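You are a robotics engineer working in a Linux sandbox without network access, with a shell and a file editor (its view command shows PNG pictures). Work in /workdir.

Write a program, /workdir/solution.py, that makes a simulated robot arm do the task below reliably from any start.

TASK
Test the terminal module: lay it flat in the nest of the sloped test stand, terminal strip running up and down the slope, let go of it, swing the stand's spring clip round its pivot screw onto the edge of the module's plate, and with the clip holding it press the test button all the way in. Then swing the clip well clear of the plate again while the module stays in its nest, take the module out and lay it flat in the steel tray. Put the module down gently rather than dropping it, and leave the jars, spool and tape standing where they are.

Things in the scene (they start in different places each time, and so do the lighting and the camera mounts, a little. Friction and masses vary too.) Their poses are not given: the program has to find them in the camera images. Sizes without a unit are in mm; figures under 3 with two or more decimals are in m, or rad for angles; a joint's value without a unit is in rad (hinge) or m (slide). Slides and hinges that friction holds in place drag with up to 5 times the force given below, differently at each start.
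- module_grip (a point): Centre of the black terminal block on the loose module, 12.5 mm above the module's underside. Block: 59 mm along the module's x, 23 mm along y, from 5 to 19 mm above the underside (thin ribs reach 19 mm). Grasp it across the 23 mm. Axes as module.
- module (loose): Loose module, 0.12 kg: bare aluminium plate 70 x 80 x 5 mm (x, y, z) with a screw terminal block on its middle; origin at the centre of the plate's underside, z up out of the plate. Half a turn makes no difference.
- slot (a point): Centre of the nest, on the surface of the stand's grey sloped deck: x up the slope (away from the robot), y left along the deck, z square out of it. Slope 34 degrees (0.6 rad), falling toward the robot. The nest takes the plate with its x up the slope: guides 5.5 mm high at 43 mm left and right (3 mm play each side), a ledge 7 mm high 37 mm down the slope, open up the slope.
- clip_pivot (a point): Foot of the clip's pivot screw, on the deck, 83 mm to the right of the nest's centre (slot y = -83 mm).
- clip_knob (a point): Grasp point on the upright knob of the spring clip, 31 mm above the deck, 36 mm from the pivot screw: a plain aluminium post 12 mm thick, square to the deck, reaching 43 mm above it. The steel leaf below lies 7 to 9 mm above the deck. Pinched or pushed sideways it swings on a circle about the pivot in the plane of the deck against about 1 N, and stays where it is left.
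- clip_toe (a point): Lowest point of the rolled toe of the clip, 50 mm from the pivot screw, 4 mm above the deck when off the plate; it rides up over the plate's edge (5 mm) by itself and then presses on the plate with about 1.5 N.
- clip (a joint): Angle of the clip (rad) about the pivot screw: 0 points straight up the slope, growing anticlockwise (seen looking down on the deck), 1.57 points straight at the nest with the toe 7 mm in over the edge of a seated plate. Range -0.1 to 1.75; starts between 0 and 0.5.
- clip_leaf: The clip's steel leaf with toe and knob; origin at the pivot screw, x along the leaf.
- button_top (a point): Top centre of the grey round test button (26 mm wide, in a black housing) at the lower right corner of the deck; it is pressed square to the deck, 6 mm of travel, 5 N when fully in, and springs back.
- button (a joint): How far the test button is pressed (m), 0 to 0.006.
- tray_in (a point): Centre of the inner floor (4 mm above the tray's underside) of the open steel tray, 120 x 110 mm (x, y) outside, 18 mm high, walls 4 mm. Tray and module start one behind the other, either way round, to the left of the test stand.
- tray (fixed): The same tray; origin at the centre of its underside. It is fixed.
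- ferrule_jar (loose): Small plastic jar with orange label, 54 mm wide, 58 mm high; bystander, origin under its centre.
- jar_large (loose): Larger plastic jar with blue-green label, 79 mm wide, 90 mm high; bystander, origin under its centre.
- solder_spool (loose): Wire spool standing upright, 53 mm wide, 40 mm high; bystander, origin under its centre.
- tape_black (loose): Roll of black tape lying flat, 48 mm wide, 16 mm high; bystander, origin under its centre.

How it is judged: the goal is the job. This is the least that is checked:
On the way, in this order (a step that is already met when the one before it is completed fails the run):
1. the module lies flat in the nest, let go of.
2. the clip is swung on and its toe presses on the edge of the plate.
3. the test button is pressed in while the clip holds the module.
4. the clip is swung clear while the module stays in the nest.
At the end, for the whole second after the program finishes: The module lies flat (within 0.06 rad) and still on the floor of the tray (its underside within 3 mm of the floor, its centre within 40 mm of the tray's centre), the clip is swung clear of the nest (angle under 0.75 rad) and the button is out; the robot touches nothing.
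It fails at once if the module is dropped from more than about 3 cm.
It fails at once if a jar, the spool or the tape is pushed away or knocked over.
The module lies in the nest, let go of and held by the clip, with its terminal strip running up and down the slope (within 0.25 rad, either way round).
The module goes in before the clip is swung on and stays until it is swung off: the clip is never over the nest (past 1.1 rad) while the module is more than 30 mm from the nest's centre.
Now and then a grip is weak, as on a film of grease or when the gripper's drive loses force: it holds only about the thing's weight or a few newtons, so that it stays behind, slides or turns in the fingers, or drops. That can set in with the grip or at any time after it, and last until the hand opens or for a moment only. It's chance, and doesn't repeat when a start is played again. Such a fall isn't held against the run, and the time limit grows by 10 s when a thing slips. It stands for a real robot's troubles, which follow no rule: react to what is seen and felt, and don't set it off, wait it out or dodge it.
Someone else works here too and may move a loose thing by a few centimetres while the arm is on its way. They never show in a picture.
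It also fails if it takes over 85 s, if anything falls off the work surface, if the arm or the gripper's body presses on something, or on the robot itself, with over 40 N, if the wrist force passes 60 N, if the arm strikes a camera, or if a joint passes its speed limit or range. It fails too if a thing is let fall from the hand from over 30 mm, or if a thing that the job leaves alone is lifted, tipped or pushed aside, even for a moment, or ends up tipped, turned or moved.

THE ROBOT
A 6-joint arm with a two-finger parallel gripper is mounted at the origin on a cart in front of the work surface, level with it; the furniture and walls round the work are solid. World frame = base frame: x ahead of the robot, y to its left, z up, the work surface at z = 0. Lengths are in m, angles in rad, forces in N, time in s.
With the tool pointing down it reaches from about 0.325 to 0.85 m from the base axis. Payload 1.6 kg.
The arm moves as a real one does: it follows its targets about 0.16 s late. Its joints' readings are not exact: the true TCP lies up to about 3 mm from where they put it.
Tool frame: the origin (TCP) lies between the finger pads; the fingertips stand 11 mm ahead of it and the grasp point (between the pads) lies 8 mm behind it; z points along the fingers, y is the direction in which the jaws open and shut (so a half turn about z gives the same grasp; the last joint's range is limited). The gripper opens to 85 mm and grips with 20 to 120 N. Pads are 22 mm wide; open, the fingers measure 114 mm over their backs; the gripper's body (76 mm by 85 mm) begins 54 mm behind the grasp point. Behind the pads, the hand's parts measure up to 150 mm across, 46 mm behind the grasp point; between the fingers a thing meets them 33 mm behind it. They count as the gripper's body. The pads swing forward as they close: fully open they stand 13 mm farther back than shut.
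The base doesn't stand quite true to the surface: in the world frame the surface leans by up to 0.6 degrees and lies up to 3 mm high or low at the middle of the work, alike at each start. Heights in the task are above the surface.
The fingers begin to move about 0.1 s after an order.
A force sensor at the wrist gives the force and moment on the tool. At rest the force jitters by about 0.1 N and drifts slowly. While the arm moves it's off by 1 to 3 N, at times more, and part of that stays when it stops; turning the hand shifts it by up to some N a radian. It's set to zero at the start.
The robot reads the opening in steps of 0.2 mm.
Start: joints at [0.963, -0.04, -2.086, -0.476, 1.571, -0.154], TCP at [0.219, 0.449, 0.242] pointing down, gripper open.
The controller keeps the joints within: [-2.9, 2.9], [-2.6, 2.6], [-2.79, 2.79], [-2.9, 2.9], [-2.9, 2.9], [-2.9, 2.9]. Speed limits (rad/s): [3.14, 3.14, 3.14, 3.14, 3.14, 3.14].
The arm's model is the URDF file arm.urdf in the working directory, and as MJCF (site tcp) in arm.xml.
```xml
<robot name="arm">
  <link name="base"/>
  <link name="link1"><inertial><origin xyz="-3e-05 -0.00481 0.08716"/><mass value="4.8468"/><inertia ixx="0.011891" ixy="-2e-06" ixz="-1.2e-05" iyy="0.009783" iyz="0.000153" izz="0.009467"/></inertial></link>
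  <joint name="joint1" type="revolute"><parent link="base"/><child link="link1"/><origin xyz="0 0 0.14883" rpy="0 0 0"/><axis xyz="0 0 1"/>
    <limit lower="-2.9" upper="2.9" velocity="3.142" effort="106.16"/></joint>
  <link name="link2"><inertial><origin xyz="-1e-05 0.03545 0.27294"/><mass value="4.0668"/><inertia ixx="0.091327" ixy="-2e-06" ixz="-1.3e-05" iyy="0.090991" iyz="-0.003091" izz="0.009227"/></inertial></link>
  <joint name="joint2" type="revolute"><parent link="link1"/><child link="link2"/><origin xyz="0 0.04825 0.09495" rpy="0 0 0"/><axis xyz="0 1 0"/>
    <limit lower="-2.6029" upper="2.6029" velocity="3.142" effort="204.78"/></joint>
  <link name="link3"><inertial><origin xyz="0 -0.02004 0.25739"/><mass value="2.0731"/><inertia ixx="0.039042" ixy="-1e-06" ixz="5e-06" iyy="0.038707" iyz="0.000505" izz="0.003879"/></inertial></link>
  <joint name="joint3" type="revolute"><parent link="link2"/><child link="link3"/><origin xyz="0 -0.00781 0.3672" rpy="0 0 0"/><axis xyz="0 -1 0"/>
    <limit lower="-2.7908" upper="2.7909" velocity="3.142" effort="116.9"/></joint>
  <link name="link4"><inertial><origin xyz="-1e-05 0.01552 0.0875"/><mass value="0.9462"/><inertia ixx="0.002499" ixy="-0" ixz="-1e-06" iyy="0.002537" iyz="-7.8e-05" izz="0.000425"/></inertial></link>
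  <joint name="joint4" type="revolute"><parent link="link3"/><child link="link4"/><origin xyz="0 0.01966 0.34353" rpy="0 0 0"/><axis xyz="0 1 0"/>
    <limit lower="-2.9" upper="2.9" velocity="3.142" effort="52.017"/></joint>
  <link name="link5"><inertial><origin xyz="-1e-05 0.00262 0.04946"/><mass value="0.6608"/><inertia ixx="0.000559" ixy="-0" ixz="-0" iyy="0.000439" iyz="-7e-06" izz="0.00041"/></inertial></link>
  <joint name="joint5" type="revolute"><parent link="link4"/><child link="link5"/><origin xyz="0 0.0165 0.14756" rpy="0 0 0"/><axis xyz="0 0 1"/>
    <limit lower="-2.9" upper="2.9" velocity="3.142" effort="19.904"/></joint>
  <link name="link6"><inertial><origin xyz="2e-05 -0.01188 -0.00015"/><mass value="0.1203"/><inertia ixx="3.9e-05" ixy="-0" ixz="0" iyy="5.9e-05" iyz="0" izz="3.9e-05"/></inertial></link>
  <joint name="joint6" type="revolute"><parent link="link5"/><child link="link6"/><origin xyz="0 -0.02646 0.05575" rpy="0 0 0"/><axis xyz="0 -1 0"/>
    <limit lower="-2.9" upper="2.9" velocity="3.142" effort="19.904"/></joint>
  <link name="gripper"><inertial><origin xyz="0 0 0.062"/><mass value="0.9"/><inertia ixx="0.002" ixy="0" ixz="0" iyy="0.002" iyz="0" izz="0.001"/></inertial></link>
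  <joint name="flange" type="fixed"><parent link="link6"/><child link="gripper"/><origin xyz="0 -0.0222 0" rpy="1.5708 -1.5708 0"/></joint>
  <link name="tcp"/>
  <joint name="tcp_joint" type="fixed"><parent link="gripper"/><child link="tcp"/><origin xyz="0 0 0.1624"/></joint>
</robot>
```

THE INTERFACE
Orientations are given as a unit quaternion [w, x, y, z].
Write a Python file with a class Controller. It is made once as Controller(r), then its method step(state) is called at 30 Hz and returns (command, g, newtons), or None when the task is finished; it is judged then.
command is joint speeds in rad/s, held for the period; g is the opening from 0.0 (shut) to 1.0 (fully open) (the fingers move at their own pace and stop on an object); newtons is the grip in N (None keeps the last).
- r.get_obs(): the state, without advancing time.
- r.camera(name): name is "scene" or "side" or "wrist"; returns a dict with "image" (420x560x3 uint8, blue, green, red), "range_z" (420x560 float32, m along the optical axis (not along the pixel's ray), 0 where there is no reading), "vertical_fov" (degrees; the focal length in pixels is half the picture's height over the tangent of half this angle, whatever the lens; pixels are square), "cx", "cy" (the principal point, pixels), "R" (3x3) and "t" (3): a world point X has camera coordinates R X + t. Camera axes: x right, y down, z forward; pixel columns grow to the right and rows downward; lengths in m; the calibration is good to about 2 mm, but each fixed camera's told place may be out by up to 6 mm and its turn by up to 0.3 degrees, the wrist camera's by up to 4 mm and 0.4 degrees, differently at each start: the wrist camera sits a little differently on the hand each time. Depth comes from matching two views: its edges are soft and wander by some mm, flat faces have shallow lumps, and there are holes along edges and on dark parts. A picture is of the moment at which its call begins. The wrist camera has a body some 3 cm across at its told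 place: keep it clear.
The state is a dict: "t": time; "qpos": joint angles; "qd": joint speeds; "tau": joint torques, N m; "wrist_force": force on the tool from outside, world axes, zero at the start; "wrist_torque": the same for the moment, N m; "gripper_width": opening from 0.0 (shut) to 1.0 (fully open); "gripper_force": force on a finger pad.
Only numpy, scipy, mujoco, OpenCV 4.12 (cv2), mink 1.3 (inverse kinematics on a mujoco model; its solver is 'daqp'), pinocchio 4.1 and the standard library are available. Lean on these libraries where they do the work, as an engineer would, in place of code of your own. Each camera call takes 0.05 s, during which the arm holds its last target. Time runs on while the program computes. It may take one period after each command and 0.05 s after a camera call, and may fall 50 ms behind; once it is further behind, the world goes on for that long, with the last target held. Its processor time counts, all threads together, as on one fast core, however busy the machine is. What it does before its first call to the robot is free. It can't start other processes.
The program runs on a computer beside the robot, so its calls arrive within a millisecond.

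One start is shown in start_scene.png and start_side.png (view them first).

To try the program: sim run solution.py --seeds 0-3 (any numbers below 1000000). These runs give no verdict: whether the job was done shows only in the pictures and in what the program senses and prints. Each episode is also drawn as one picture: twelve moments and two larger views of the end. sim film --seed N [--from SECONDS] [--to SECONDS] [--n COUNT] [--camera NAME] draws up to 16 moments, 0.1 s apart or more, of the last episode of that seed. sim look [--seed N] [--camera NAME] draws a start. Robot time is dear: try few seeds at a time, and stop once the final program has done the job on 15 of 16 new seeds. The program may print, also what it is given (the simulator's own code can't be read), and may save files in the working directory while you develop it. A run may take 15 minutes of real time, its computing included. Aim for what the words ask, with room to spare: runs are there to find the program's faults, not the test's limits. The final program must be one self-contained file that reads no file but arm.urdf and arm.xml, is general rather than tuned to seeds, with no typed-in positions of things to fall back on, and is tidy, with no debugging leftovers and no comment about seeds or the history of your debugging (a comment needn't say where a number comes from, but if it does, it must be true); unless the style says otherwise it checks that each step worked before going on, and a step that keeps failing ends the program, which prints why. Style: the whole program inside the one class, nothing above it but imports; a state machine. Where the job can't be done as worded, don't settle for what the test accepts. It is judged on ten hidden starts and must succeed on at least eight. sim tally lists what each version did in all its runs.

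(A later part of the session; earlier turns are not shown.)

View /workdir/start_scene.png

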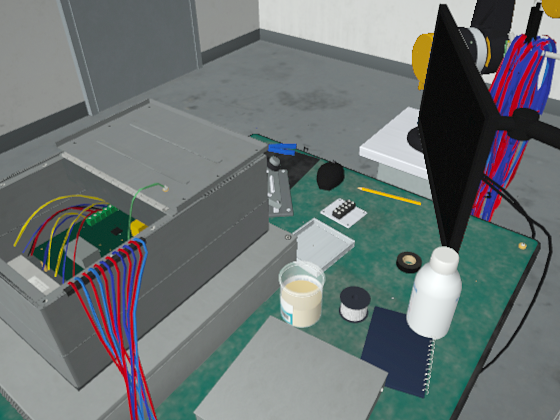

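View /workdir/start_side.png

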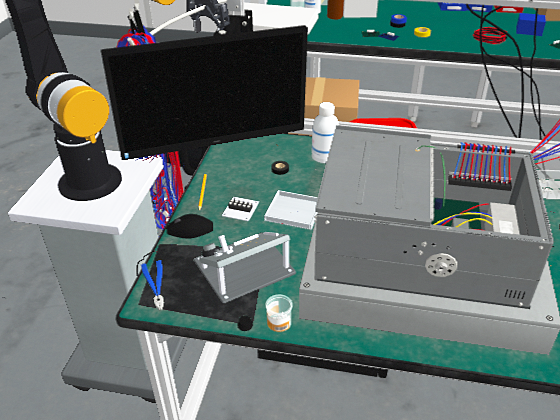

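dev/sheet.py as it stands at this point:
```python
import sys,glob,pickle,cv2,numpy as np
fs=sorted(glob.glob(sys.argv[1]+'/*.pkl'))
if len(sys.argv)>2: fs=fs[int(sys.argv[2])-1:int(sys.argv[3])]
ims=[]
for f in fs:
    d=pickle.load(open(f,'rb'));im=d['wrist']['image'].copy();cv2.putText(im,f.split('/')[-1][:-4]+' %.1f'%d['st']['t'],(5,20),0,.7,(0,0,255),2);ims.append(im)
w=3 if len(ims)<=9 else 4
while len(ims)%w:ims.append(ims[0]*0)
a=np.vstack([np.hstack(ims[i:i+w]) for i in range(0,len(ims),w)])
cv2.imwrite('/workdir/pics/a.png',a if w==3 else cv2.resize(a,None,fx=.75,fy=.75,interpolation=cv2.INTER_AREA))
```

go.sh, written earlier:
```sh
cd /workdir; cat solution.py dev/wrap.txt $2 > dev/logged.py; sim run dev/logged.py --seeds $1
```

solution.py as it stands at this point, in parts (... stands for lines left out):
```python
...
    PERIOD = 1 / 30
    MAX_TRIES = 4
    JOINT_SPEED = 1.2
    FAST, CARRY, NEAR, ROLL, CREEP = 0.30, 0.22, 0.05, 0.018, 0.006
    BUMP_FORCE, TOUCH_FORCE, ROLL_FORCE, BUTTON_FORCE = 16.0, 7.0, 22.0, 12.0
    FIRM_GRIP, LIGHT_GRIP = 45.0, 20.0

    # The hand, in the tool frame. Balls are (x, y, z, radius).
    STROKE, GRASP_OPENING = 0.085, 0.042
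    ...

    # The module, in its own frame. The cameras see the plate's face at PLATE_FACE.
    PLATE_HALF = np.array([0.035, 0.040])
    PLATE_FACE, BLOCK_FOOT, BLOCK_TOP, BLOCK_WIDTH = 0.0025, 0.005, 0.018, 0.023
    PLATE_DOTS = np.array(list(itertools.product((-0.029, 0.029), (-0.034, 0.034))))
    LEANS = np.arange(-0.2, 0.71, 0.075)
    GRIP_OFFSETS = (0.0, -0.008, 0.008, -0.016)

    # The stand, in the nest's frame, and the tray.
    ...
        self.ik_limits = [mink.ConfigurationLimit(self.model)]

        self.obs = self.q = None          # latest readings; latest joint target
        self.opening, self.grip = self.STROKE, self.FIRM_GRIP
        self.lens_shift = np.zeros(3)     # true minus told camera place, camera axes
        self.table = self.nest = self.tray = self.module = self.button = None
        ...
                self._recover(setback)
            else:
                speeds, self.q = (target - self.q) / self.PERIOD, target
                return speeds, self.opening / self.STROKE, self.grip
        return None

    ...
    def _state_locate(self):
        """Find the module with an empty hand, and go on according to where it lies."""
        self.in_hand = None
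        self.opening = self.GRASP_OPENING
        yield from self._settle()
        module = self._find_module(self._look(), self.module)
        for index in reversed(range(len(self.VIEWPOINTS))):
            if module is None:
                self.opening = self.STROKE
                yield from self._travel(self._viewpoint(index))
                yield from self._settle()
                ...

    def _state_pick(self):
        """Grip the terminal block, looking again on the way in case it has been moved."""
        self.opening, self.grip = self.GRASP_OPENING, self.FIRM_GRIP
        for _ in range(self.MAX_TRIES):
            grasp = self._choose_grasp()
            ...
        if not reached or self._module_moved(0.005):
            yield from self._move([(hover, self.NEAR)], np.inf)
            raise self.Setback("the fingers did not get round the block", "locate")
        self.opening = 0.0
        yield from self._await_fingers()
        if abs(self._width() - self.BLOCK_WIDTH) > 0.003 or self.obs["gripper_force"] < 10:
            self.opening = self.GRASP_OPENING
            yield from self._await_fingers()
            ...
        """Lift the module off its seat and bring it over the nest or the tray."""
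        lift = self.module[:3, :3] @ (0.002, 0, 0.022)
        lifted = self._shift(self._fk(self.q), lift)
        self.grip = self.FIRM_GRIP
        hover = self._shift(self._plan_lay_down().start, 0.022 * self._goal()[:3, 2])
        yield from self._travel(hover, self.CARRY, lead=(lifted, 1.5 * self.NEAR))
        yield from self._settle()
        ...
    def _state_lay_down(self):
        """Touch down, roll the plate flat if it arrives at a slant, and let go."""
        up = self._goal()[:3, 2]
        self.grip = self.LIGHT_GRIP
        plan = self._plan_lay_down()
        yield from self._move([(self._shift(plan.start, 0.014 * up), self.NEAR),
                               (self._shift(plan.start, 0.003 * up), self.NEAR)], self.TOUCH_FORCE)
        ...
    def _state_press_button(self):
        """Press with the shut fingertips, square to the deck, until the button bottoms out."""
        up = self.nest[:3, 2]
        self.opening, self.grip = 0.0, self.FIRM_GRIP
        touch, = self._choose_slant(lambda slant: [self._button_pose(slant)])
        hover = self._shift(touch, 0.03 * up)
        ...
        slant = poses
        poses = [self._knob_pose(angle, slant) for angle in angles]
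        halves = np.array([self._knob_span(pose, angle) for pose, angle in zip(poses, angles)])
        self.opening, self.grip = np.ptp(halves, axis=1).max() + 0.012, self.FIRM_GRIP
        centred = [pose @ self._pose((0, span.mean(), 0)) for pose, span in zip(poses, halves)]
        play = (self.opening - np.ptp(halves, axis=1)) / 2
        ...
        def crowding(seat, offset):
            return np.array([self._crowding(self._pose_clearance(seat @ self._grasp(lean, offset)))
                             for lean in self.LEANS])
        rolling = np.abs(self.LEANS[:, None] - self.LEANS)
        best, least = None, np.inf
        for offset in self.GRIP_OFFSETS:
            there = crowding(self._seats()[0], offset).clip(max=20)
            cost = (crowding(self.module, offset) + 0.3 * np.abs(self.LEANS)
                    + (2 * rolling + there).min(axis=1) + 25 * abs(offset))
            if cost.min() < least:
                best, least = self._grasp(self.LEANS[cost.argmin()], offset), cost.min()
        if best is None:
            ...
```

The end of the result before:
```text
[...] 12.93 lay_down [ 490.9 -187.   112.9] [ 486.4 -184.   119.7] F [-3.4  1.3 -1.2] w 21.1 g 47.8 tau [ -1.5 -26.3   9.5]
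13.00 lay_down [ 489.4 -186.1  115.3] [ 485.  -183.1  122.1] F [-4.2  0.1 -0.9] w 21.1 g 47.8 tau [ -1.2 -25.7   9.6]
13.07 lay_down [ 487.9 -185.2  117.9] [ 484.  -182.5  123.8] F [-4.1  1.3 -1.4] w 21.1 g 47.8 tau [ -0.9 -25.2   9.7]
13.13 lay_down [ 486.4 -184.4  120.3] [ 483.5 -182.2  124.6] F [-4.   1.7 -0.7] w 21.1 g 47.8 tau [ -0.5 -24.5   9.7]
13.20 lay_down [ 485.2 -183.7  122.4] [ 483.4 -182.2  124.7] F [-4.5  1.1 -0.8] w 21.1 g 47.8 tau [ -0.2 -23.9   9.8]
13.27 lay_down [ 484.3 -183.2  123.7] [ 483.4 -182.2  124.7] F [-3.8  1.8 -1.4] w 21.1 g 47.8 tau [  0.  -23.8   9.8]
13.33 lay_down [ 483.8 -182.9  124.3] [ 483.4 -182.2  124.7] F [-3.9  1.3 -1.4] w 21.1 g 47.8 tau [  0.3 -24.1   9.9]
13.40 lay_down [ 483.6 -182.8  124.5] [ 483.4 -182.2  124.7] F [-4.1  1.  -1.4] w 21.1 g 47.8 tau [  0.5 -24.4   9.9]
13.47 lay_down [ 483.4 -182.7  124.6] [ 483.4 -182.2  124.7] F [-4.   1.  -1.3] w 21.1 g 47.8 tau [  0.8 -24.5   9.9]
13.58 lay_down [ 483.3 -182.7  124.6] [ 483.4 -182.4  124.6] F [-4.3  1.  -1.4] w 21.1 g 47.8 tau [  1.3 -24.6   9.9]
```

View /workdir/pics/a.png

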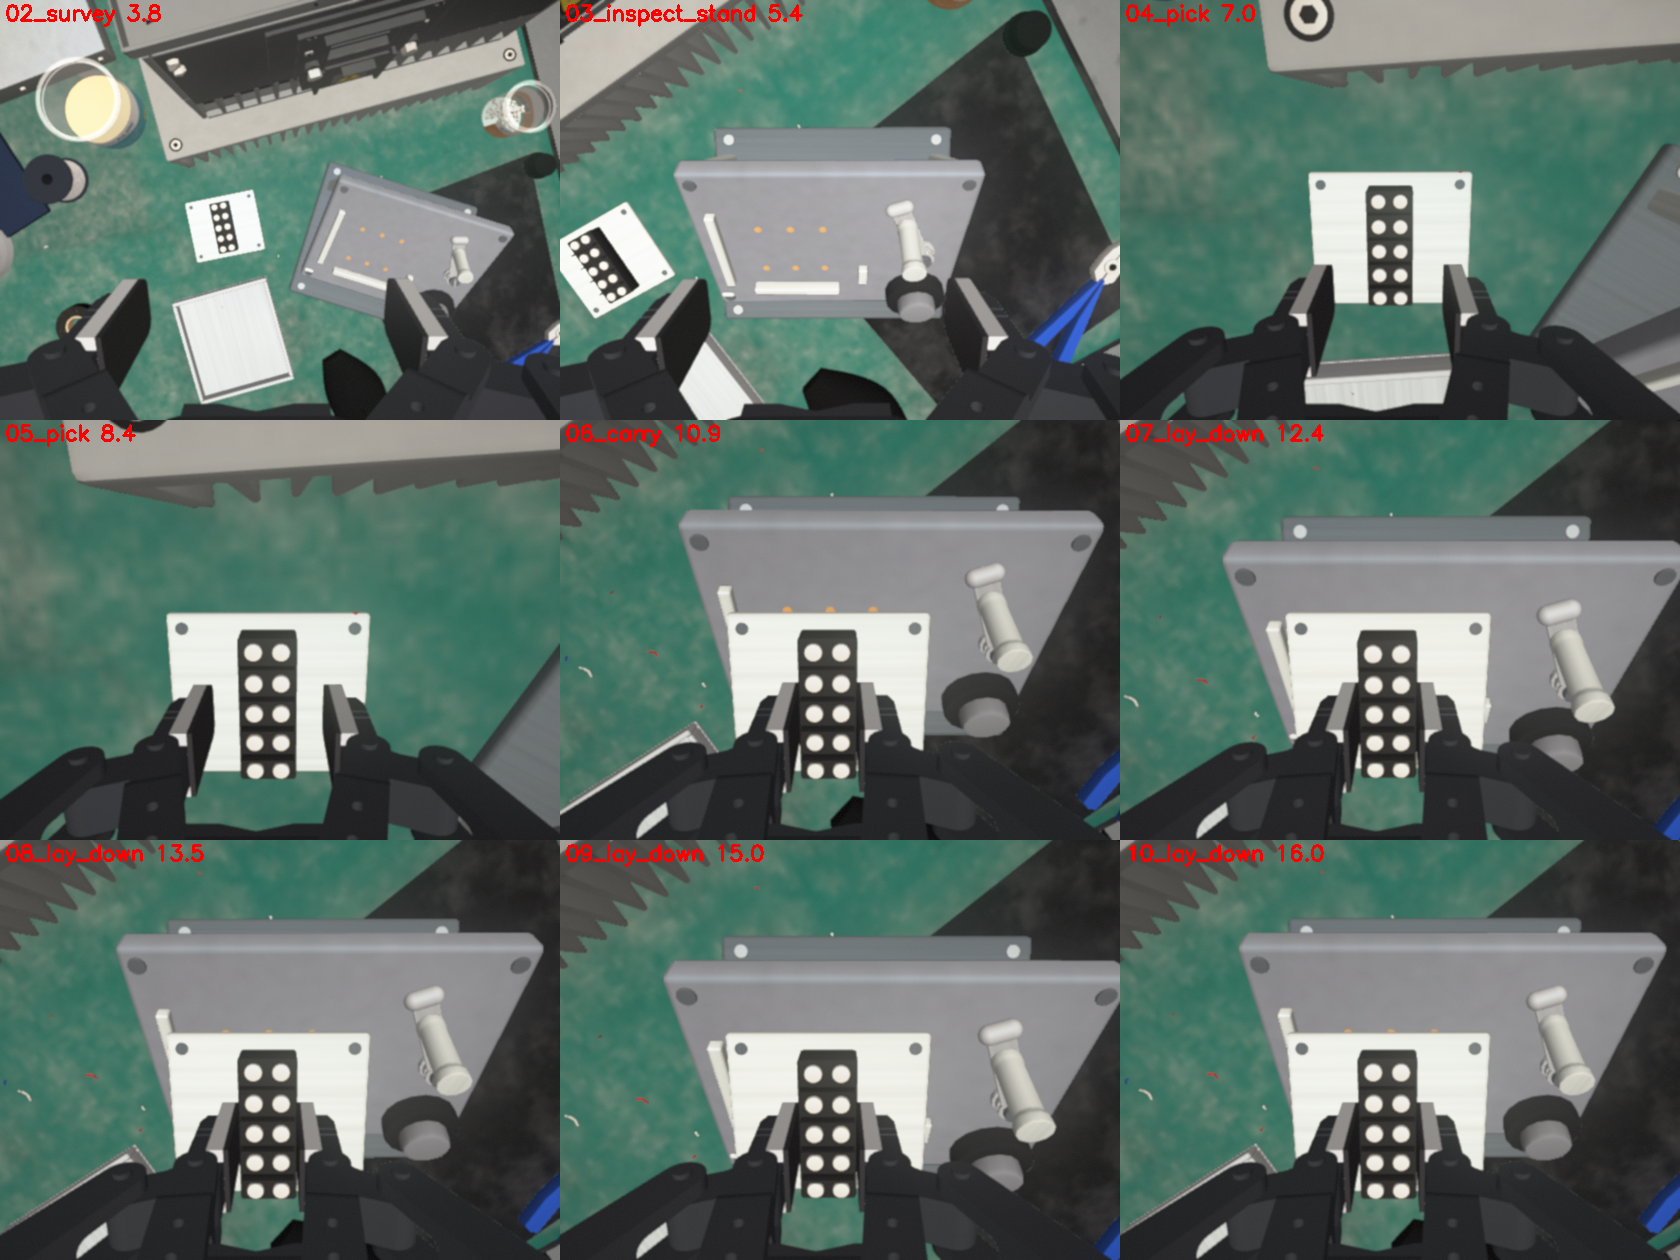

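```bash
cd /workdir; python - <<'E'
s=open('solution.py').read()
s=s.replace("    FIRM_GRIP, LIGHT_GRIP = 45.0, 20.0\n","    GRIP = 20.0  # light enough for the block to turn between the pads when it is rolled flat\n")
s=s.replace("self.opening, self.grip = self.STROKE, self.FIRM_GRIP","self.opening = self.STROKE")
s=s.replace("self.opening, self.grip = self.GRASP_OPENING, self.FIRM_GRIP","self.opening = self.GRASP_OPENING")
s=s.replace("self.opening, self.grip = 0.0, self.FIRM_GRIP","self.opening = 0.0")
s=s.replace("self.opening, self.grip = np.ptp(halves, axis=1).max() + 0.012, self.FIRM_GRIP","self.opening = np.ptp(halves, axis=1).max() + 0.012")
s=s.replace("        self.grip = self.FIRM_GRIP\n","").replace("        self.grip = self.LIGHT_GRIP\n","").replace("self.STROKE, self.grip","self.STROKE, self.GRIP")
s=s.replace("0.005, 0.018, 0.023","0.005, 0.018, 0.022")
s=s.replace("GRIP_OFFSETS = (0.0, -0.008, 0.008, -0.016)","GRIP_OFFSETS = (0.0, -0.007, 0.007, -0.014, 0.014)")
s=s.replace("""        rolling = np.abs(self.LEANS[:, None] - self.LEANS)
""","""        slants = self.LEANS - self.LEANS[:, None]
""").replace("""            cost = (crowding(self.module, offset) + 0.3 * np.abs(self.LEANS)
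                    + (2 * rolling + there).min(axis=1) + 25 * abs(offset))
""","""            # Rolling is easier the farther the grip is from the edge that touches first.
            rolling = 2 * np.abs(slants) + 80 * offset * slants
            cost = (crowding(self.module, offset) + 0.3 * np.abs(self.LEANS)
                    + (rolling + there).min(axis=1) + 20 * abs(offset))
""")
s=s.replace("0.30, 0.22, 0.05, 0.018, 0.006","0.30, 0.22, 0.05, 0.014, 0.005")
open('solution.py','w').write(s)
E
bash dev/go.sh 1
```

```text
seed 1: ran (41.45 s, 0.4 s of it while the program computed)
  peaks (forces smoothed over 0.04 s; joint_speed as a share of its limit): {'wrist_N': 36.95, 'joint_speed': 0.48}
  printed:
    /workdir/data/r17808404
    3.4 leave_start [clr 1000 Fmax 6] 
    3.8 survey [clr 1000 Fmax 5] lens [ 2.5 -2.2 -0.5] nest [ 496.4 -190.8   68.2] [-0.551, -0.585, -0.003] tray [425.6 -20.1  11.2] [0.018, 0.015, 0.003] mod [553.3 -41.6   4.9] [-0.051, 0.013, 0.007]
    5.5 inspect_stand [clr 45 Fmax 6] nest [ 496.  -189.8   68.1] [-0.554, -0.585, 0.003] clip 0.39 btn [-41.9 -83.5  21.7]
    8.8 pick [clr 17 Fmax 6] tool in module [-13.9   0.   20. ] [0.0, 0.025, 3.142] w 22.1
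    10.9 carry [clr 15 Fmax 6] tool in module [-13.9  -0.1  20.2] [-0.0, 0.023, 3.141] w 22.1
    15.2 lay_down [clr 12 Fmax 43] in goal [ 1.9 -0.4  1.7] [0.005, -0.002, -0.001]
    15.4 locate [clr 38 Fmax 5] in goal [-1.7 -0.   1.7] [0.001, -0.002, -0.002]
    19.8 clip_on [clr 14 Fmax 8] clip 1.41
    26.1 press_button [clr 8 Fmax 21] 
    31.2 clip_off [clr 12 Fmax 18] clip 0.34
    31.5 locate [clr 39 Fmax 4] in goal [  65.1 -166.6   59. ] [-0.574, -0.597, 0.007]
    34.5 pick [clr 15 Fmax 12] tool in module [ 2.5  0.  21.3] [0.0, 0.475, 3.142] w 21.9
    36.3 carry [clr 15 Fmax 12] tool in module [ 1.8 -0.3 21.3] [0.001, 0.478, 3.137] w 21.9
    39.4 lay_down [clr 50 Fmax 11] in goal [ 0.8 -0.1 -1. ] [0.003, -0.005, 0.009]
    40.1 s: the module is tested and lies in the tray
    40.1 locate [clr 51 Fmax 4] in goal [ 0.5  0.2 -1. ] [0.006, -0.004, 0.007]
seed 1 drawn, picture: /workdir/pics/film_23_1.png
1 run
```

View /workdir/pics/film_23_1.png

```bash
cd /workdir; D=data/r17808404; cut -d' ' -f1- $D/log.txt | sed 's/tau.*//' > /tmp/l; awk '$1>11.8 && $1<14.8' /tmp/l | awk 'NR%3==0'; echo; awk '$1>16.8 && $1<19.4' /tmp/l | awk 'NR%4==0'; echo; awk '$1>22 && $1<25.2' /tmp/l | awk 'NR%3==0';echo; awk '$1>28 && $1<30.6' /tmp/l | awk 'NR%3==0'; echo; awk '$1>33.8 && $1<35.2' /tmp/l | awk 'NR%2==0';echo; awk '$1>37 && $1<38.8' /tmp/l | awk 'NR%2==0'; python dev/sheet.py $D 6 17
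```

View /workdir/pics/a.png

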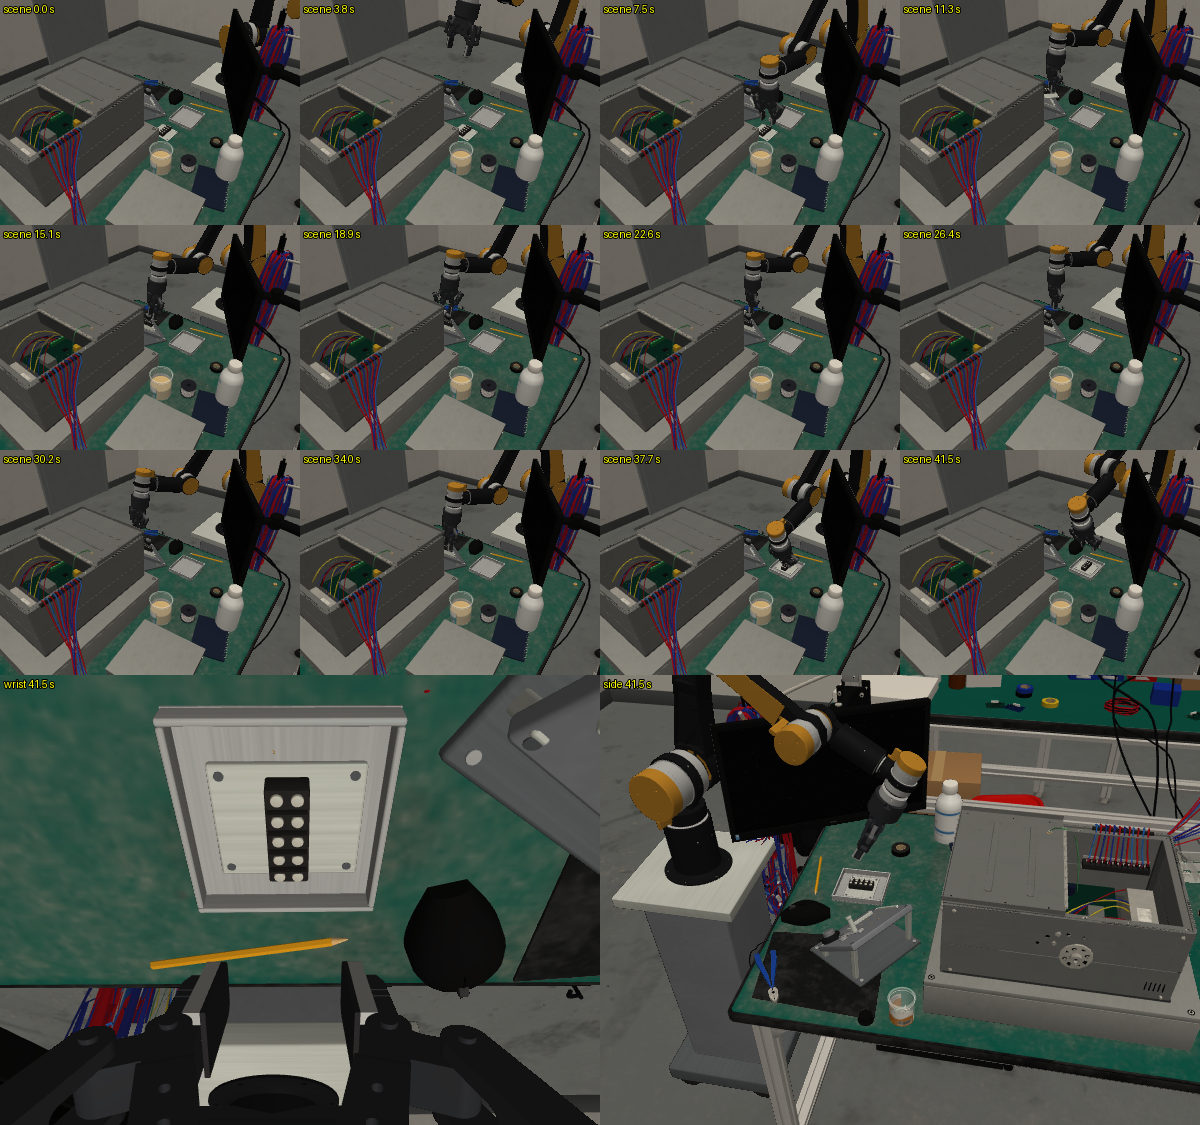

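```text
11.89 lay_down [ 478.7 -179.4  104.9] [ 479.7 -180.   103.1] F [-4.4  1.2 -1.2] w 22.1 g 23.8 
11.99 lay_down [ 479.3 -179.8  104. ] [ 479.7 -180.   101.7] F [-5.3  1.3  0.2] w 22.1 g 24.0 
12.09 lay_down [ 479.7 -180.   103.1] [ 479.5 -179.9  100.4] F [-9.9  4.6  5.1] w 22.1 g 24.6 
12.19 lay_down [ 480.  -180.2  102.1] [ 479.3 -179.8   99. ] F [-10.2   4.8   5.6] w 22.1 g 24.7 
12.29 lay_down [ 480.4 -180.4  101.2] [ 479.1 -179.6   97.6] F [-10.    4.5   5.6] w 22.1 g 24.7 
12.39 lay_down [ 480.7 -180.6  100.3] [ 478.9 -179.5   96.2] F [-10.    4.5   5.6] w 22.1 g 24.8 
12.49 lay_down [ 480.6 -180.5   99.1] [ 478.8 -179.5   94.8] F [-9.8  4.5  6. ] w 22.1 g 24.9 
12.59 lay_down [ 480.5 -180.5   97.8] [ 478.7 -179.4   93.4] F [-8.7  4.8  5.4] w 22.1 g 24.8 
12.69 lay_down [ 480.5 -180.5   96.4] [ 478.7 -179.4   92. ] F [-8.8  4.2  5.5] w 22.1 g 24.9 
12.79 lay_down [ 480.5 -180.5   95.1] [ 478.6 -179.3   90.6] F [-7.4  3.1  5.1] w 22.1 g 24.9 
12.89 lay_down [ 480.1 -180.3   93.4] [ 478.6 -179.3   89.3] F [-6.   2.5  4.8] w 22.1 g 24.9 
12.99 lay_down [ 479.5 -179.9   91.3] [ 478.7 -179.3   87.9] F [-5.7  1.8  4.8] w 22.1 g 25.0 
13.09 lay_down [ 479.1 -179.8   89.5] [ 478.7 -179.4   86.5] F [-6.3  3.1  4.5] w 22.1 g 25.0 
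13.19 lay_down [ 478.9 -179.7   87.9] [ 478.7 -179.4   85.1] F [-6.5  2.5  4.7] w 22.1 g 25.1 
13.29 lay_down [ 478.8 -179.6   86.3] [ 478.8 -179.4   83.7] F [-6.2  3.   4.9] w 22.1 g 25.1 
13.39 lay_down [ 478.8 -179.6   84.8] [ 479.  -179.6   82.3] F [-6.7  2.8  4.5] w 22.1 g 25.1 
13.49 lay_down [ 478.9 -179.6   83.4] [ 479.2 -179.6   80.9] F [-6.7  2.4  4.6] w 22.1 g 25.1 
13.59 lay_down [ 479.  -179.7   82. ] [ 479.3 -179.7   79.5] F [-6.3  1.9  4.3] w 22.1 g 25.2 
13.69 lay_down [ 479.1 -179.7   80.5] [ 479.4 -179.8   78.6] F [-6.2  2.3  4.3] w 22.1 g 25.2 
13.79 lay_down [ 479.2 -179.8   80.2] [ 479.1 -179.8   80.3] F [-27.6  14.6  29.6] w 22.1 g 28.3 
13.89 lay_down [ 479.2 -179.8   80.2] [ 479.1 -179.8   80.3] F [-24.6  13.   27.2] w 22.1 g 28.0 
13.99 lay_down [ 479.2 -179.8   80.2] [ 479.1 -179.8   80.3] F [-21.6  11.4  23.6] w 22.1 g 27.6 
14.14 lay_down [ 479.1 -179.8   80.2] [ 479.1 -179.8   80.3] F [-21.   10.8  22.2] w 22.1 g 27.4 
14.24 lay_down [ 478.6 -179.9   79.6] [ 479.1 -179.8   80.3] F [-4.2  1.2  0.6] w 30.4 g 0.0 
14.34 lay_down [ 478.5 -179.9   79.5] [ 479.1 -179.8   80.3] F [-4.3  1.3  0.1] w 41.9 g 0.0 
14.44 lay_down [ 478.6 -179.6   79.4] [ 479.1 -179.8   80.3] F [-4.4  1.4 -0.6] w 42.1 g 0.0 
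14.54 lay_down [ 478.6 -179.5   79.3] [ 478.9 -179.6   80.7] F [-4.2  1.2 -0.1] w 42.1 g 0.0 
14.64 lay_down [ 478.5 -179.5   79.2] [ 477.6 -178.8   83.1] F [-4.3  1.3 -0.3] w 42.1 g 0.0 
14.74 lay_down [ 478.5 -179.5   80.9] [ 475.4 -177.5   87. ] F [-4.   0.6  0.1] w 42.1 g 0.0 

16.93 clip_on [ 467.  -252.2  134.5] [ 467.7 -253.5  121.4] F [-2.8  0.2  0.6] w 30.9 g 0.0 
17.06 clip_on [ 467.6 -252.9  125. ] [ 468.1 -253.7  118.1] F [-4.   0.2 -0.5] w 30.9 g 0.0 
17.19 clip_on [ 467.8 -253.3  119.8] [ 468.1 -253.5  118.1] F [-3.6  1.1 -0.8] w 30.9 g 0.0 
17.32 clip_on [ 468.  -253.4  118.6] [ 468.8 -250.3  117.9] F [-3.7  0.3 -0.3] w 30.9 g 0.0 
17.46 clip_on [ 467.7 -252.7  118.2] [ 469.5 -244.2  117.2] F [-3.5  0.1  0.4] w 30.9 g 0.0 
17.59 clip_on [ 468.5 -246.9  116.8] [ 468.8 -238.4  115.4] F [-3.8  0.9 -0.3] w 30.9 g 0.0 
17.73 clip_on [ 468.3 -241.6  115.4] [ 467.2 -233.2  113.2] F [-2.7  0.2  1.3] w 31.1 g 1.2 
17.86 clip_on [ 467.3 -236.4  113.5] [ 464.9 -228.6  110.7] F [-1.1 -1.5  3.7] w 31.1 g 1.2 
17.99 clip_on [ 465.3 -231.6  111.3] [ 462.2 -224.8  108.1] F [-3.4 -1.9  3.4] w 31.1 g 1.6 
18.12 clip_on [ 462.7 -227.7  109.1] [ 459.  -221.7  105.3] F [-2.2 -2.   2.3] w 31.1 g 1.0 
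18.26 clip_on [ 459.7 -224.5  107. ] [ 455.4 -219.3  102.5] F [-1.3 -2.1  2.6] w 31.1 g 1.1 
18.39 clip_on [ 456.4 -222.   104.6] [ 452.1 -217.7  100. ] F [-0.2 -3.6  1.7] w 31.1 g 1.3 
18.52 clip_on [ 453.3 -219.9  102. ] [ 453.5 -218.9   99.4] F [-1.9 -2.7  3.1] w 31.1 g 1.2 
18.66 clip_on [ 452.9 -219.5  100.5] [ 455.2 -219.9   99.6] F [-0.5 -1.8  3.7] w 31.1 g 1.4 
18.79 clip_on [ 453.7 -219.9   99.7] [ 455.2 -219.9  100. ] F [-0.6  0.   1.1] w 30.9 g 0.2 
18.93 clip_on [ 454.2 -219.7   99.4] [ 454.6 -219.6  106.6] F [-0.1 -0.1  0.8] w 30.9 g 0.1 
19.06 clip_on [ 453.8 -219.2  103.2] [ 453.1 -218.7  119.5] F [-0.9 -0.3 -0.8] w 30.9 g 0.0 
19.19 clip_on [ 453.2 -218.7  114.6] [ 451.6 -217.8  132.6] F [-1.  -0.6 -0.1] w 30.9 g 0.0 
19.32 clip_on [ 451.9 -217.7  127.4] [ 450.  -216.9  144.8] F [-0.1 -1.   0.3] w 30.9 g 0.0 

22.07 press_button [ 393.5 -224.9   89.5] [ 398.1 -227.6   82.3] F [-3.4  1.   0.3] w 0.0 g 0.0 
22.18 press_button [ 395.9 -226.6   85.6] [ 400.4 -229.    78.3] F [-4.1  1.6 -0.5] w 0.0 g 0.0 
22.27 press_button [ 398.2 -228.1   81.7] [ 401.7 -229.8   75.8] F [-3.2  0.7  0.3] w 0.0 g 0.0 
22.38 press_button [ 400.1 -229.3   78.3] [ 402.  -230.    75.3] F [-4.2  0.5  0. ] w 0.0 g 0.0 
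22.48 press_button [ 401.2 -229.9   76.4] [ 402.  -230.    75.2] F [-3.8  1.   0.1] w 0.0 g 0.0 
22.57 press_button [ 401.7 -230.2   75.8] [ 402.4 -230.2   74.5] F [-4.   1.4  0.3] w 0.0 g 0.0 
22.68 press_button [ 402.  -230.4   75.4] [ 402.9 -230.5   73.7] F [-4.   0.9  0.5] w 0.0 g 0.0 
22.77 press_button [ 402.4 -230.7   74.7] [ 403.4 -230.8   72.9] F [-3.8  1.1  0.4] w 0.0 g 0.0 
22.88 press_button [ 402.8 -231.    73.9] [ 403.8 -231.1   72.1] F [-3.9  1.2  0.4] w 0.0 g 0.0 
22.98 press_button [ 403.3 -231.2   73. ] [ 404.3 -231.4   71.3] F [-3.9  1.2  0.4] w 0.0 g 0.0 
23.07 press_button [ 403.7 -231.5   72.2] [ 404.6 -231.5   70.8] F [-5.   2.2  1.4] w 0.0 g 0.7 
23.18 press_button [ 404.1 -231.8   71.6] [ 404.8 -231.7   70.4] F [-4.8  1.9  1.6] w 0.0 g 0.9 
23.27 press_button [ 404.4 -231.9   71.1] [ 405.  -231.8   70. ] F [-5.3  2.1  2. ] w 0.0 g 1.1 
23.38 press_button [ 404.6 -232.1   70.7] [ 405.3 -232.    69.6] F [-5.5  1.9  2.3] w 0.0 g 1.2 
23.48 press_button [ 404.9 -232.3   70.3] [ 405.5 -232.1   69.2] F [-5.3  2.1  2.2] w 0.0 g 1.4 
23.57 press_button [ 405.1 -232.4   69.8] [ 405.7 -232.3   68.8] F [-5.6  2.3  2.7] w 0.0 g 1.5 
23.68 press_button [ 405.3 -232.5   69.4] [ 406.  -232.4   68.3] F [-5.8  2.3  2.9] w 0.0 g 1.7 
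23.77 press_button [ 405.6 -232.7   69. ] [ 406.2 -232.5   67.9] F [-5.8  2.4  3.1] w 0.0 g 1.8 
23.88 press_button [ 405.8 -232.8   68.6] [ 406.4 -232.7   67.5] F [-5.8  2.7  3.3] w -0.0 g 1.9 
23.98 press_button [ 406.  -233.    68.2] [ 406.7 -232.8   67.1] F [-5.7  2.8  3.4] w -0.0 g 2.1 
24.07 press_button [ 406.3 -233.1   67.8] [ 406.9 -233.    66.7] F [-6.3  2.8  3.6] w -0.0 g 2.2 
24.18 press_button [ 406.5 -233.3   67.4] [ 407.1 -233.1   66.3] F [-6.4  2.8  4.3] w -0.0 g 2.4 
24.27 press_button [ 406.7 -233.4   67.1] [ 407.2 -233.2   66.2] F [-9.8  5.6  9.7] w -0.0 g 5.9 
24.38 press_button [ 406.8 -233.5   66.9] [ 407.  -233.3   66.5] F [-13.2   8.3  14.1] w -0.0 g 9.1 
24.48 press_button [ 406.8 -233.5   66.9] [ 407.  -233.3   66.5] F [-13.4   8.4  13.9] w -0.0 g 9.0 
24.57 press_button [ 406.8 -233.5   66.9] [ 407.  -233.3   66.5] F [-13.5   8.4  14. ] w -0.0 g 9.1 
24.68 press_button [ 406.8 -233.5   66.9] [ 407.  -233.3   66.5] F [-13.4   8.5  13.9] w -0.0 g 9.1 
24.77 press_button [ 406.8 -233.5   66.9] [ 407.  -233.3   66.5] F [-13.2   8.5  14.1] w -0.0 g 9.1 
24.88 press_button [ 406.8 -233.5   66.9] [ 406.8 -233.2   67. ] F [-13.5   8.5  13.9] w -0.0 g 9.1 
24.98 press_button [ 406.8 -233.5   66.9] [ 405.4 -232.4   69.5] F [-13.3   8.4  13.6] w -0.0 g 9.0 
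25.07 press_button [ 406.5 -233.3   67.6] [ 403.3 -231.    73.4] F [-7.7  4.1  2.2] w -0.0 g 2.3 
25.18 press_button [ 405.1 -232.4   70.1] [ 401.  -229.6   77.4] F [-6.4  3.6  1. ] w -0.0 g 1.4 

28.09 clip_off [ 455.7 -220.8  132.3] [ 457.1 -221.5  120.1] F [-0.2  0.3  0.9] w 30.9 g 0.0 
28.19 clip_off [ 457.1 -221.7  126.6] [ 458.  -222.   112.7] F [-1.1  0.1  0.6] w 30.9 g 0.0 
28.29 clip_off [ 457.9 -222.2  119.3] [ 458.8 -222.5  106. ] F [-0.4 -0.8  0.5] w 30.9 g 0.0 
28.39 clip_off [ 458.4 -222.5  111.9] [ 459.  -222.6  103. ] F [-0.5 -0.9  0.4] w 30.9 g 0.0 
28.49 clip_off [ 458.7 -222.7  106.4] [ 459.1 -222.7  102.7] F [ 0.3 -0.2  0.6] w 30.9 g 0.0 
28.59 clip_off [ 458.9 -222.8  104. ] [ 459.5 -223.   102.8] F [-0.9 -0.2  0.5] w 30.9 g 0.0 
28.69 clip_off [ 459.  -222.9  103.2] [ 461.5 -224.9  103.3] F [-0.9 -0.2  0.4] w 30.9 g 0.0 
28.79 clip_off [ 459.5 -223.2  102.8] [ 464.2 -227.9  104.6] F [-0.7  0.4  0.7] w 30.9 g 0.0 
28.89 clip_off [ 462.  -225.1  103.7] [ 466.1 -231.   106.5] F [-0.7 -0.4  1. ] w 30.9 g 0.0 
28.99 clip_off [ 463.8 -227.5  104.6] [ 467.6 -234.4  108.6] F [-5.4  3.1  2.1] w 30.9 g 2.5 
29.09 clip_off [ 465.2 -230.3  105.9] [ 468.7 -238.2  110.6] F [-12.    6.2   8. ] w 30.9 g 5.4 
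29.19 clip_off [ 466.6 -233.5  107.2] [ 469.4 -242.4  112.5] F [-13.5   7.5   8.6] w 30.9 g 5.2 
29.29 clip_off [ 467.8 -237.1  108.9] [ 469.5 -246.8  114.3] F [-8.1  3.9  4. ] w 30.9 g 3.1 
29.39 clip_off [ 468.8 -241.2  110.9] [ 469.1 -251.4  115.8] F [-2.7  4.8  1.3] w 30.9 g 1.8 
29.49 clip_off [ 469.2 -245.8  112.9] [ 468.2 -256.   117.1] F [-5.2  4.2  3.3] w 30.9 g 2.1 
29.59 clip_off [ 468.7 -250.4  114.4] [ 466.8 -260.5  118.1] F [-2.7  3.9  2.5] w 30.9 g 1.8 
29.69 clip_off [ 467.8 -255.   115.7] [ 464.9 -264.7  118.9] F [-3.8  4.2  1.8] w 30.9 g 1.7 
29.79 clip_off [ 466.3 -259.4  116.7] [ 463.9 -266.2  119.2] F [-5.3  3.9  1.9] w 30.9 g 1.5 
29.89 clip_off [ 464.8 -262.8  117.3] [ 464.8 -263.4  119.2] F [-3.6  3.4  1.8] w 30.9 g 1.2 
29.99 clip_off [ 464.2 -263.4  117.4] [ 465.9 -260.8  119.2] F [-3.9  2.4 -0.8] w 30.9 g 0.7 
30.09 clip_off [ 464.6 -262.9  118. ] [ 466.1 -260.3  119.2] F [-4.   0.9 -0.2] w 30.9 g 0.0 
30.19 clip_off [ 465.3 -261.9  118.7] [ 466.  -260.3  119.5] F [-4.4  0.9 -0.3] w 30.9 g 0.0 
30.29 clip_off [ 465.8 -261.5  119.4] [ 465.6 -260.1  123.3] F [-3.8  0.7  0.2] w 30.9 g 0.0 
30.39 clip_off [ 465.6 -261.   121. ] [ 464.7 -259.5  131.6] F [-3.7  1.4 -0.6] w 30.9 g 0.0 
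30.49 clip_off [ 464.7 -260.1  125.7] [ 463.6 -258.9  140.8] F [-3.   0.9 -1.2] w 30.9 g 0.0 
30.59 clip_off [ 463.5 -259.2  133.3] [ 462.5 -258.2  150.1] F [-2.9  0.4 -0.1] w 30.9 g 0.0 

33.85 pick [ 485.5 -179.7   90. ] [ 487.3 -180.8   87.7] F [-3.6  1.2  0.2] w 42.1 g 0.0 
33.92 pick [ 486.3 -180.1   88.6] [ 487.3 -180.8   87.7] F [-4.7  0.7  0.2] w 42.1 g 0.0 
33.98 pick [ 486.7 -180.3   87.8] [ 487.3 -180.8   87.7] F [-4.2  0.7 -0.3] w 42.1 g 0.0 
34.05 pick [ 487.  -180.5   87.5] [ 487.3 -180.8   87.7] F [-4.3  0.7 -0.1] w 42.1 g 0.0 
34.17 pick [ 487.1 -180.6   87.4] [ 487.2 -180.7   87.6] F [-4.1  0.9 -0.1] w 42.1 g 0.0 
34.23 pick [ 487.1 -180.6   87.4] [ 487.2 -180.7   87.6] F [-4.3  0.8 -0. ] w 42.1 g 0.0 
34.30 pick [ 487.1 -180.6   87.4] [ 487.2 -180.7   87.6] F [-4.3  0.9 -0. ] w 33.6 g 0.0 
34.37 pick [ 487.1 -180.6   87.3] [ 487.2 -180.7   87.6] F [-4.3  0.8 -0. ] w 23.8 g 0.0 
34.43 pick [ 487.1 -180.8   87.5] [ 487.2 -180.7   87.6] F [-9.1  3.6  6.1] w 21.9 g 24.3 
34.50 carry [ 487.1 -180.8   87.5] [ 487.2 -180.7   87.6] F [-9.   3.7  6. ] w 21.9 g 24.3 
34.57 carry [ 487.1 -180.8   87.5] [ 487.1 -180.6   87.7] F [-9.4  3.7  6.1] w 21.9 g 24.3 
34.63 carry [ 487.1 -180.8   87.5] [ 486.9 -180.5   88.2] F [-9.4  3.8  6.3] w 21.9 g 24.3 
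34.70 carry [ 487.1 -180.8   87.5] [ 486.2 -180.1   89.8] F [-9.2  3.7  6.1] w 21.9 g 24.3 
34.77 carry [ 487.1 -180.8   87.5] [ 485.  -179.3   92.6] F [-4.8  1.  -1.1] w 21.9 g 23.5 
34.83 carry [ 486.9 -180.6   88.5] [ 483.3 -178.2   96.3] F [-4.4  0.5 -1.8] w 21.9 g 23.5 
34.90 carry [ 486.  -180.1   90.7] [ 481.3 -176.4  100. ] F [-3.6 -0.  -2.1] w 21.9 g 23.5 
34.97 carry [ 484.5 -179.3   93.7] [ 479.  -172.4  102.1] F [-4.2  0.4 -0.9] w 21.9 g 23.5 
35.03 carry [ 482.5 -178.2   97. ] [ 476.2 -165.5  101.9] F [-4.1 -0.4 -1.6] w 21.9 g 23.5 
35.10 carry [ 479.8 -176.3   99.6] [ 472.8 -155.3   99.4] F [-3.7 -0.4 -0.1] w 21.9 g 23.5 
35.17 carry [ 477.2 -170.8  100.4] [ 469.  -143.1   95.4] F [-4.  -1.9 -0.6] w 21.9 g 23.5 

37.05 lay_down [427.9 -20.3  37.4] [427.8 -20.4  35.5] F [-2.3 -0.5 -0.9] w 21.9 g 23.5 
37.12 lay_down [427.8 -20.3  36.2] [427.8 -20.4  35.3] F [-1.9 -0.2 -1.3] w 21.9 g 23.5 
37.18 lay_down [427.8 -20.3  35.6] [427.8 -20.4  34.6] F [-1.7  0.1 -0.9] w 21.9 g 23.5 
37.25 lay_down [427.9 -20.3  35.3] [427.7 -20.4  33.8] F [-1.7 -0.  -0.7] w 21.9 g 23.5 
37.32 lay_down [427.9 -20.3  34.7] [427.7 -20.4  32.9] F [-1.7  0.2 -0.8] w 21.9 g 23.5 
37.38 lay_down [427.8 -20.3  34. ] [427.7 -20.4  32.5] F [-1.4  0.6 -0.8] w 21.9 g 23.5 
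37.45 lay_down [427.8 -20.3  33.3] [427.7 -20.4  32.5] F [-1.4 -0.1 -0.6] w 21.9 g 23.5 
37.52 lay_down [427.7 -20.3  32.7] [427.7 -20.4  32.4] F [-1.5 -0.1 -0.7] w 21.9 g 23.5 
37.58 lay_down [427.7 -20.3  32.4] [427.7 -20.4  32.1] F [-1.5  0.  -0.7] w 21.9 g 23.5 
37.65 lay_down [427.7 -20.3  32.2] [427.7 -20.4  31.8] F [-1.4 -0.1 -0.9] w 21.9 g 23.5 
37.72 lay_down [427.7 -20.3  32. ] [427.7 -20.4  31.5] F [-1.5  0.1 -0.8] w 21.9 g 23.5 
37.78 lay_down [427.8 -20.3  31.8] [427.7 -20.4  31.1] F [-1.7 -0.1  0.4] w 21.9 g 23.6 
37.85 lay_down [427.9 -20.3  31.6] [427.7 -20.4  30.8] F [-2.3 -0.4  2.6] w 21.9 g 23.8 
37.92 lay_down [428.1 -20.4  31.4] [427.8 -20.4  30.9] F [-3.  -0.1  6.3] w 21.9 g 24.1 
37.98 lay_down [428.4 -20.4  31.4] [428.1 -20.4  31.4] F [-3.3  0.4  9.8] w 21.9 g 24.4 
38.05 lay_down [428.5 -20.4  31.4] [428.1 -20.4  31.4] F [-3.   0.1 10.1] w 21.9 g 24.4 
38.12 lay_down [428.5 -20.4  31.4] [428.1 -20.4  31.4] F [-3.  -0.3  9.7] w 21.9 g 24.4 
38.18 lay_down [428.5 -20.4  31.4] [428.1 -20.4  31.4] F [-2.7 -0.3  9.2] w 21.9 g 24.4 
38.30 lay_down [428.5 -20.4  31.4] [428.1 -20.4  31.4] F [-2.8 -0.3  9.3] w 21.9 g 24.4 
38.37 lay_down [428.5 -20.4  31.4] [428.1 -20.4  31.4] F [-2.9 -0.4  9.3] w 21.9 g 24.4 
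38.43 lay_down [428.3 -20.4  31.2] [428.1 -20.4  31.4] F [-1.4 -0.1  1. ] w 30.4 g 0.0 
38.50 lay_down [428.2 -20.3  31.1] [428.1 -20.4  31.4] F [-1.5 -0.2  0.5] w 40.1 g 0.0 
38.57 lay_down [428.1 -20.3  31. ] [428.1 -20.4  31.4] F [-1.4 -0.3  0.4] w 42.1 g 0.0 
38.63 lay_down [428.  -20.3  31. ] [428.1 -20.4  31.4] F [-1.6  0.   0.4] w 42.1 g 0.0 
38.70 lay_down [427.9 -20.3  30.9] [428.1 -20.4  31.6] F [-1.6 -0.1  0.6] w 42.1 g 0.0 
38.77 lay_down [427.9 -20.2  30.9] [428.1 -20.4  32.6] F [-1.5 -0.1  0.9] w 42.1 g 0.0
```

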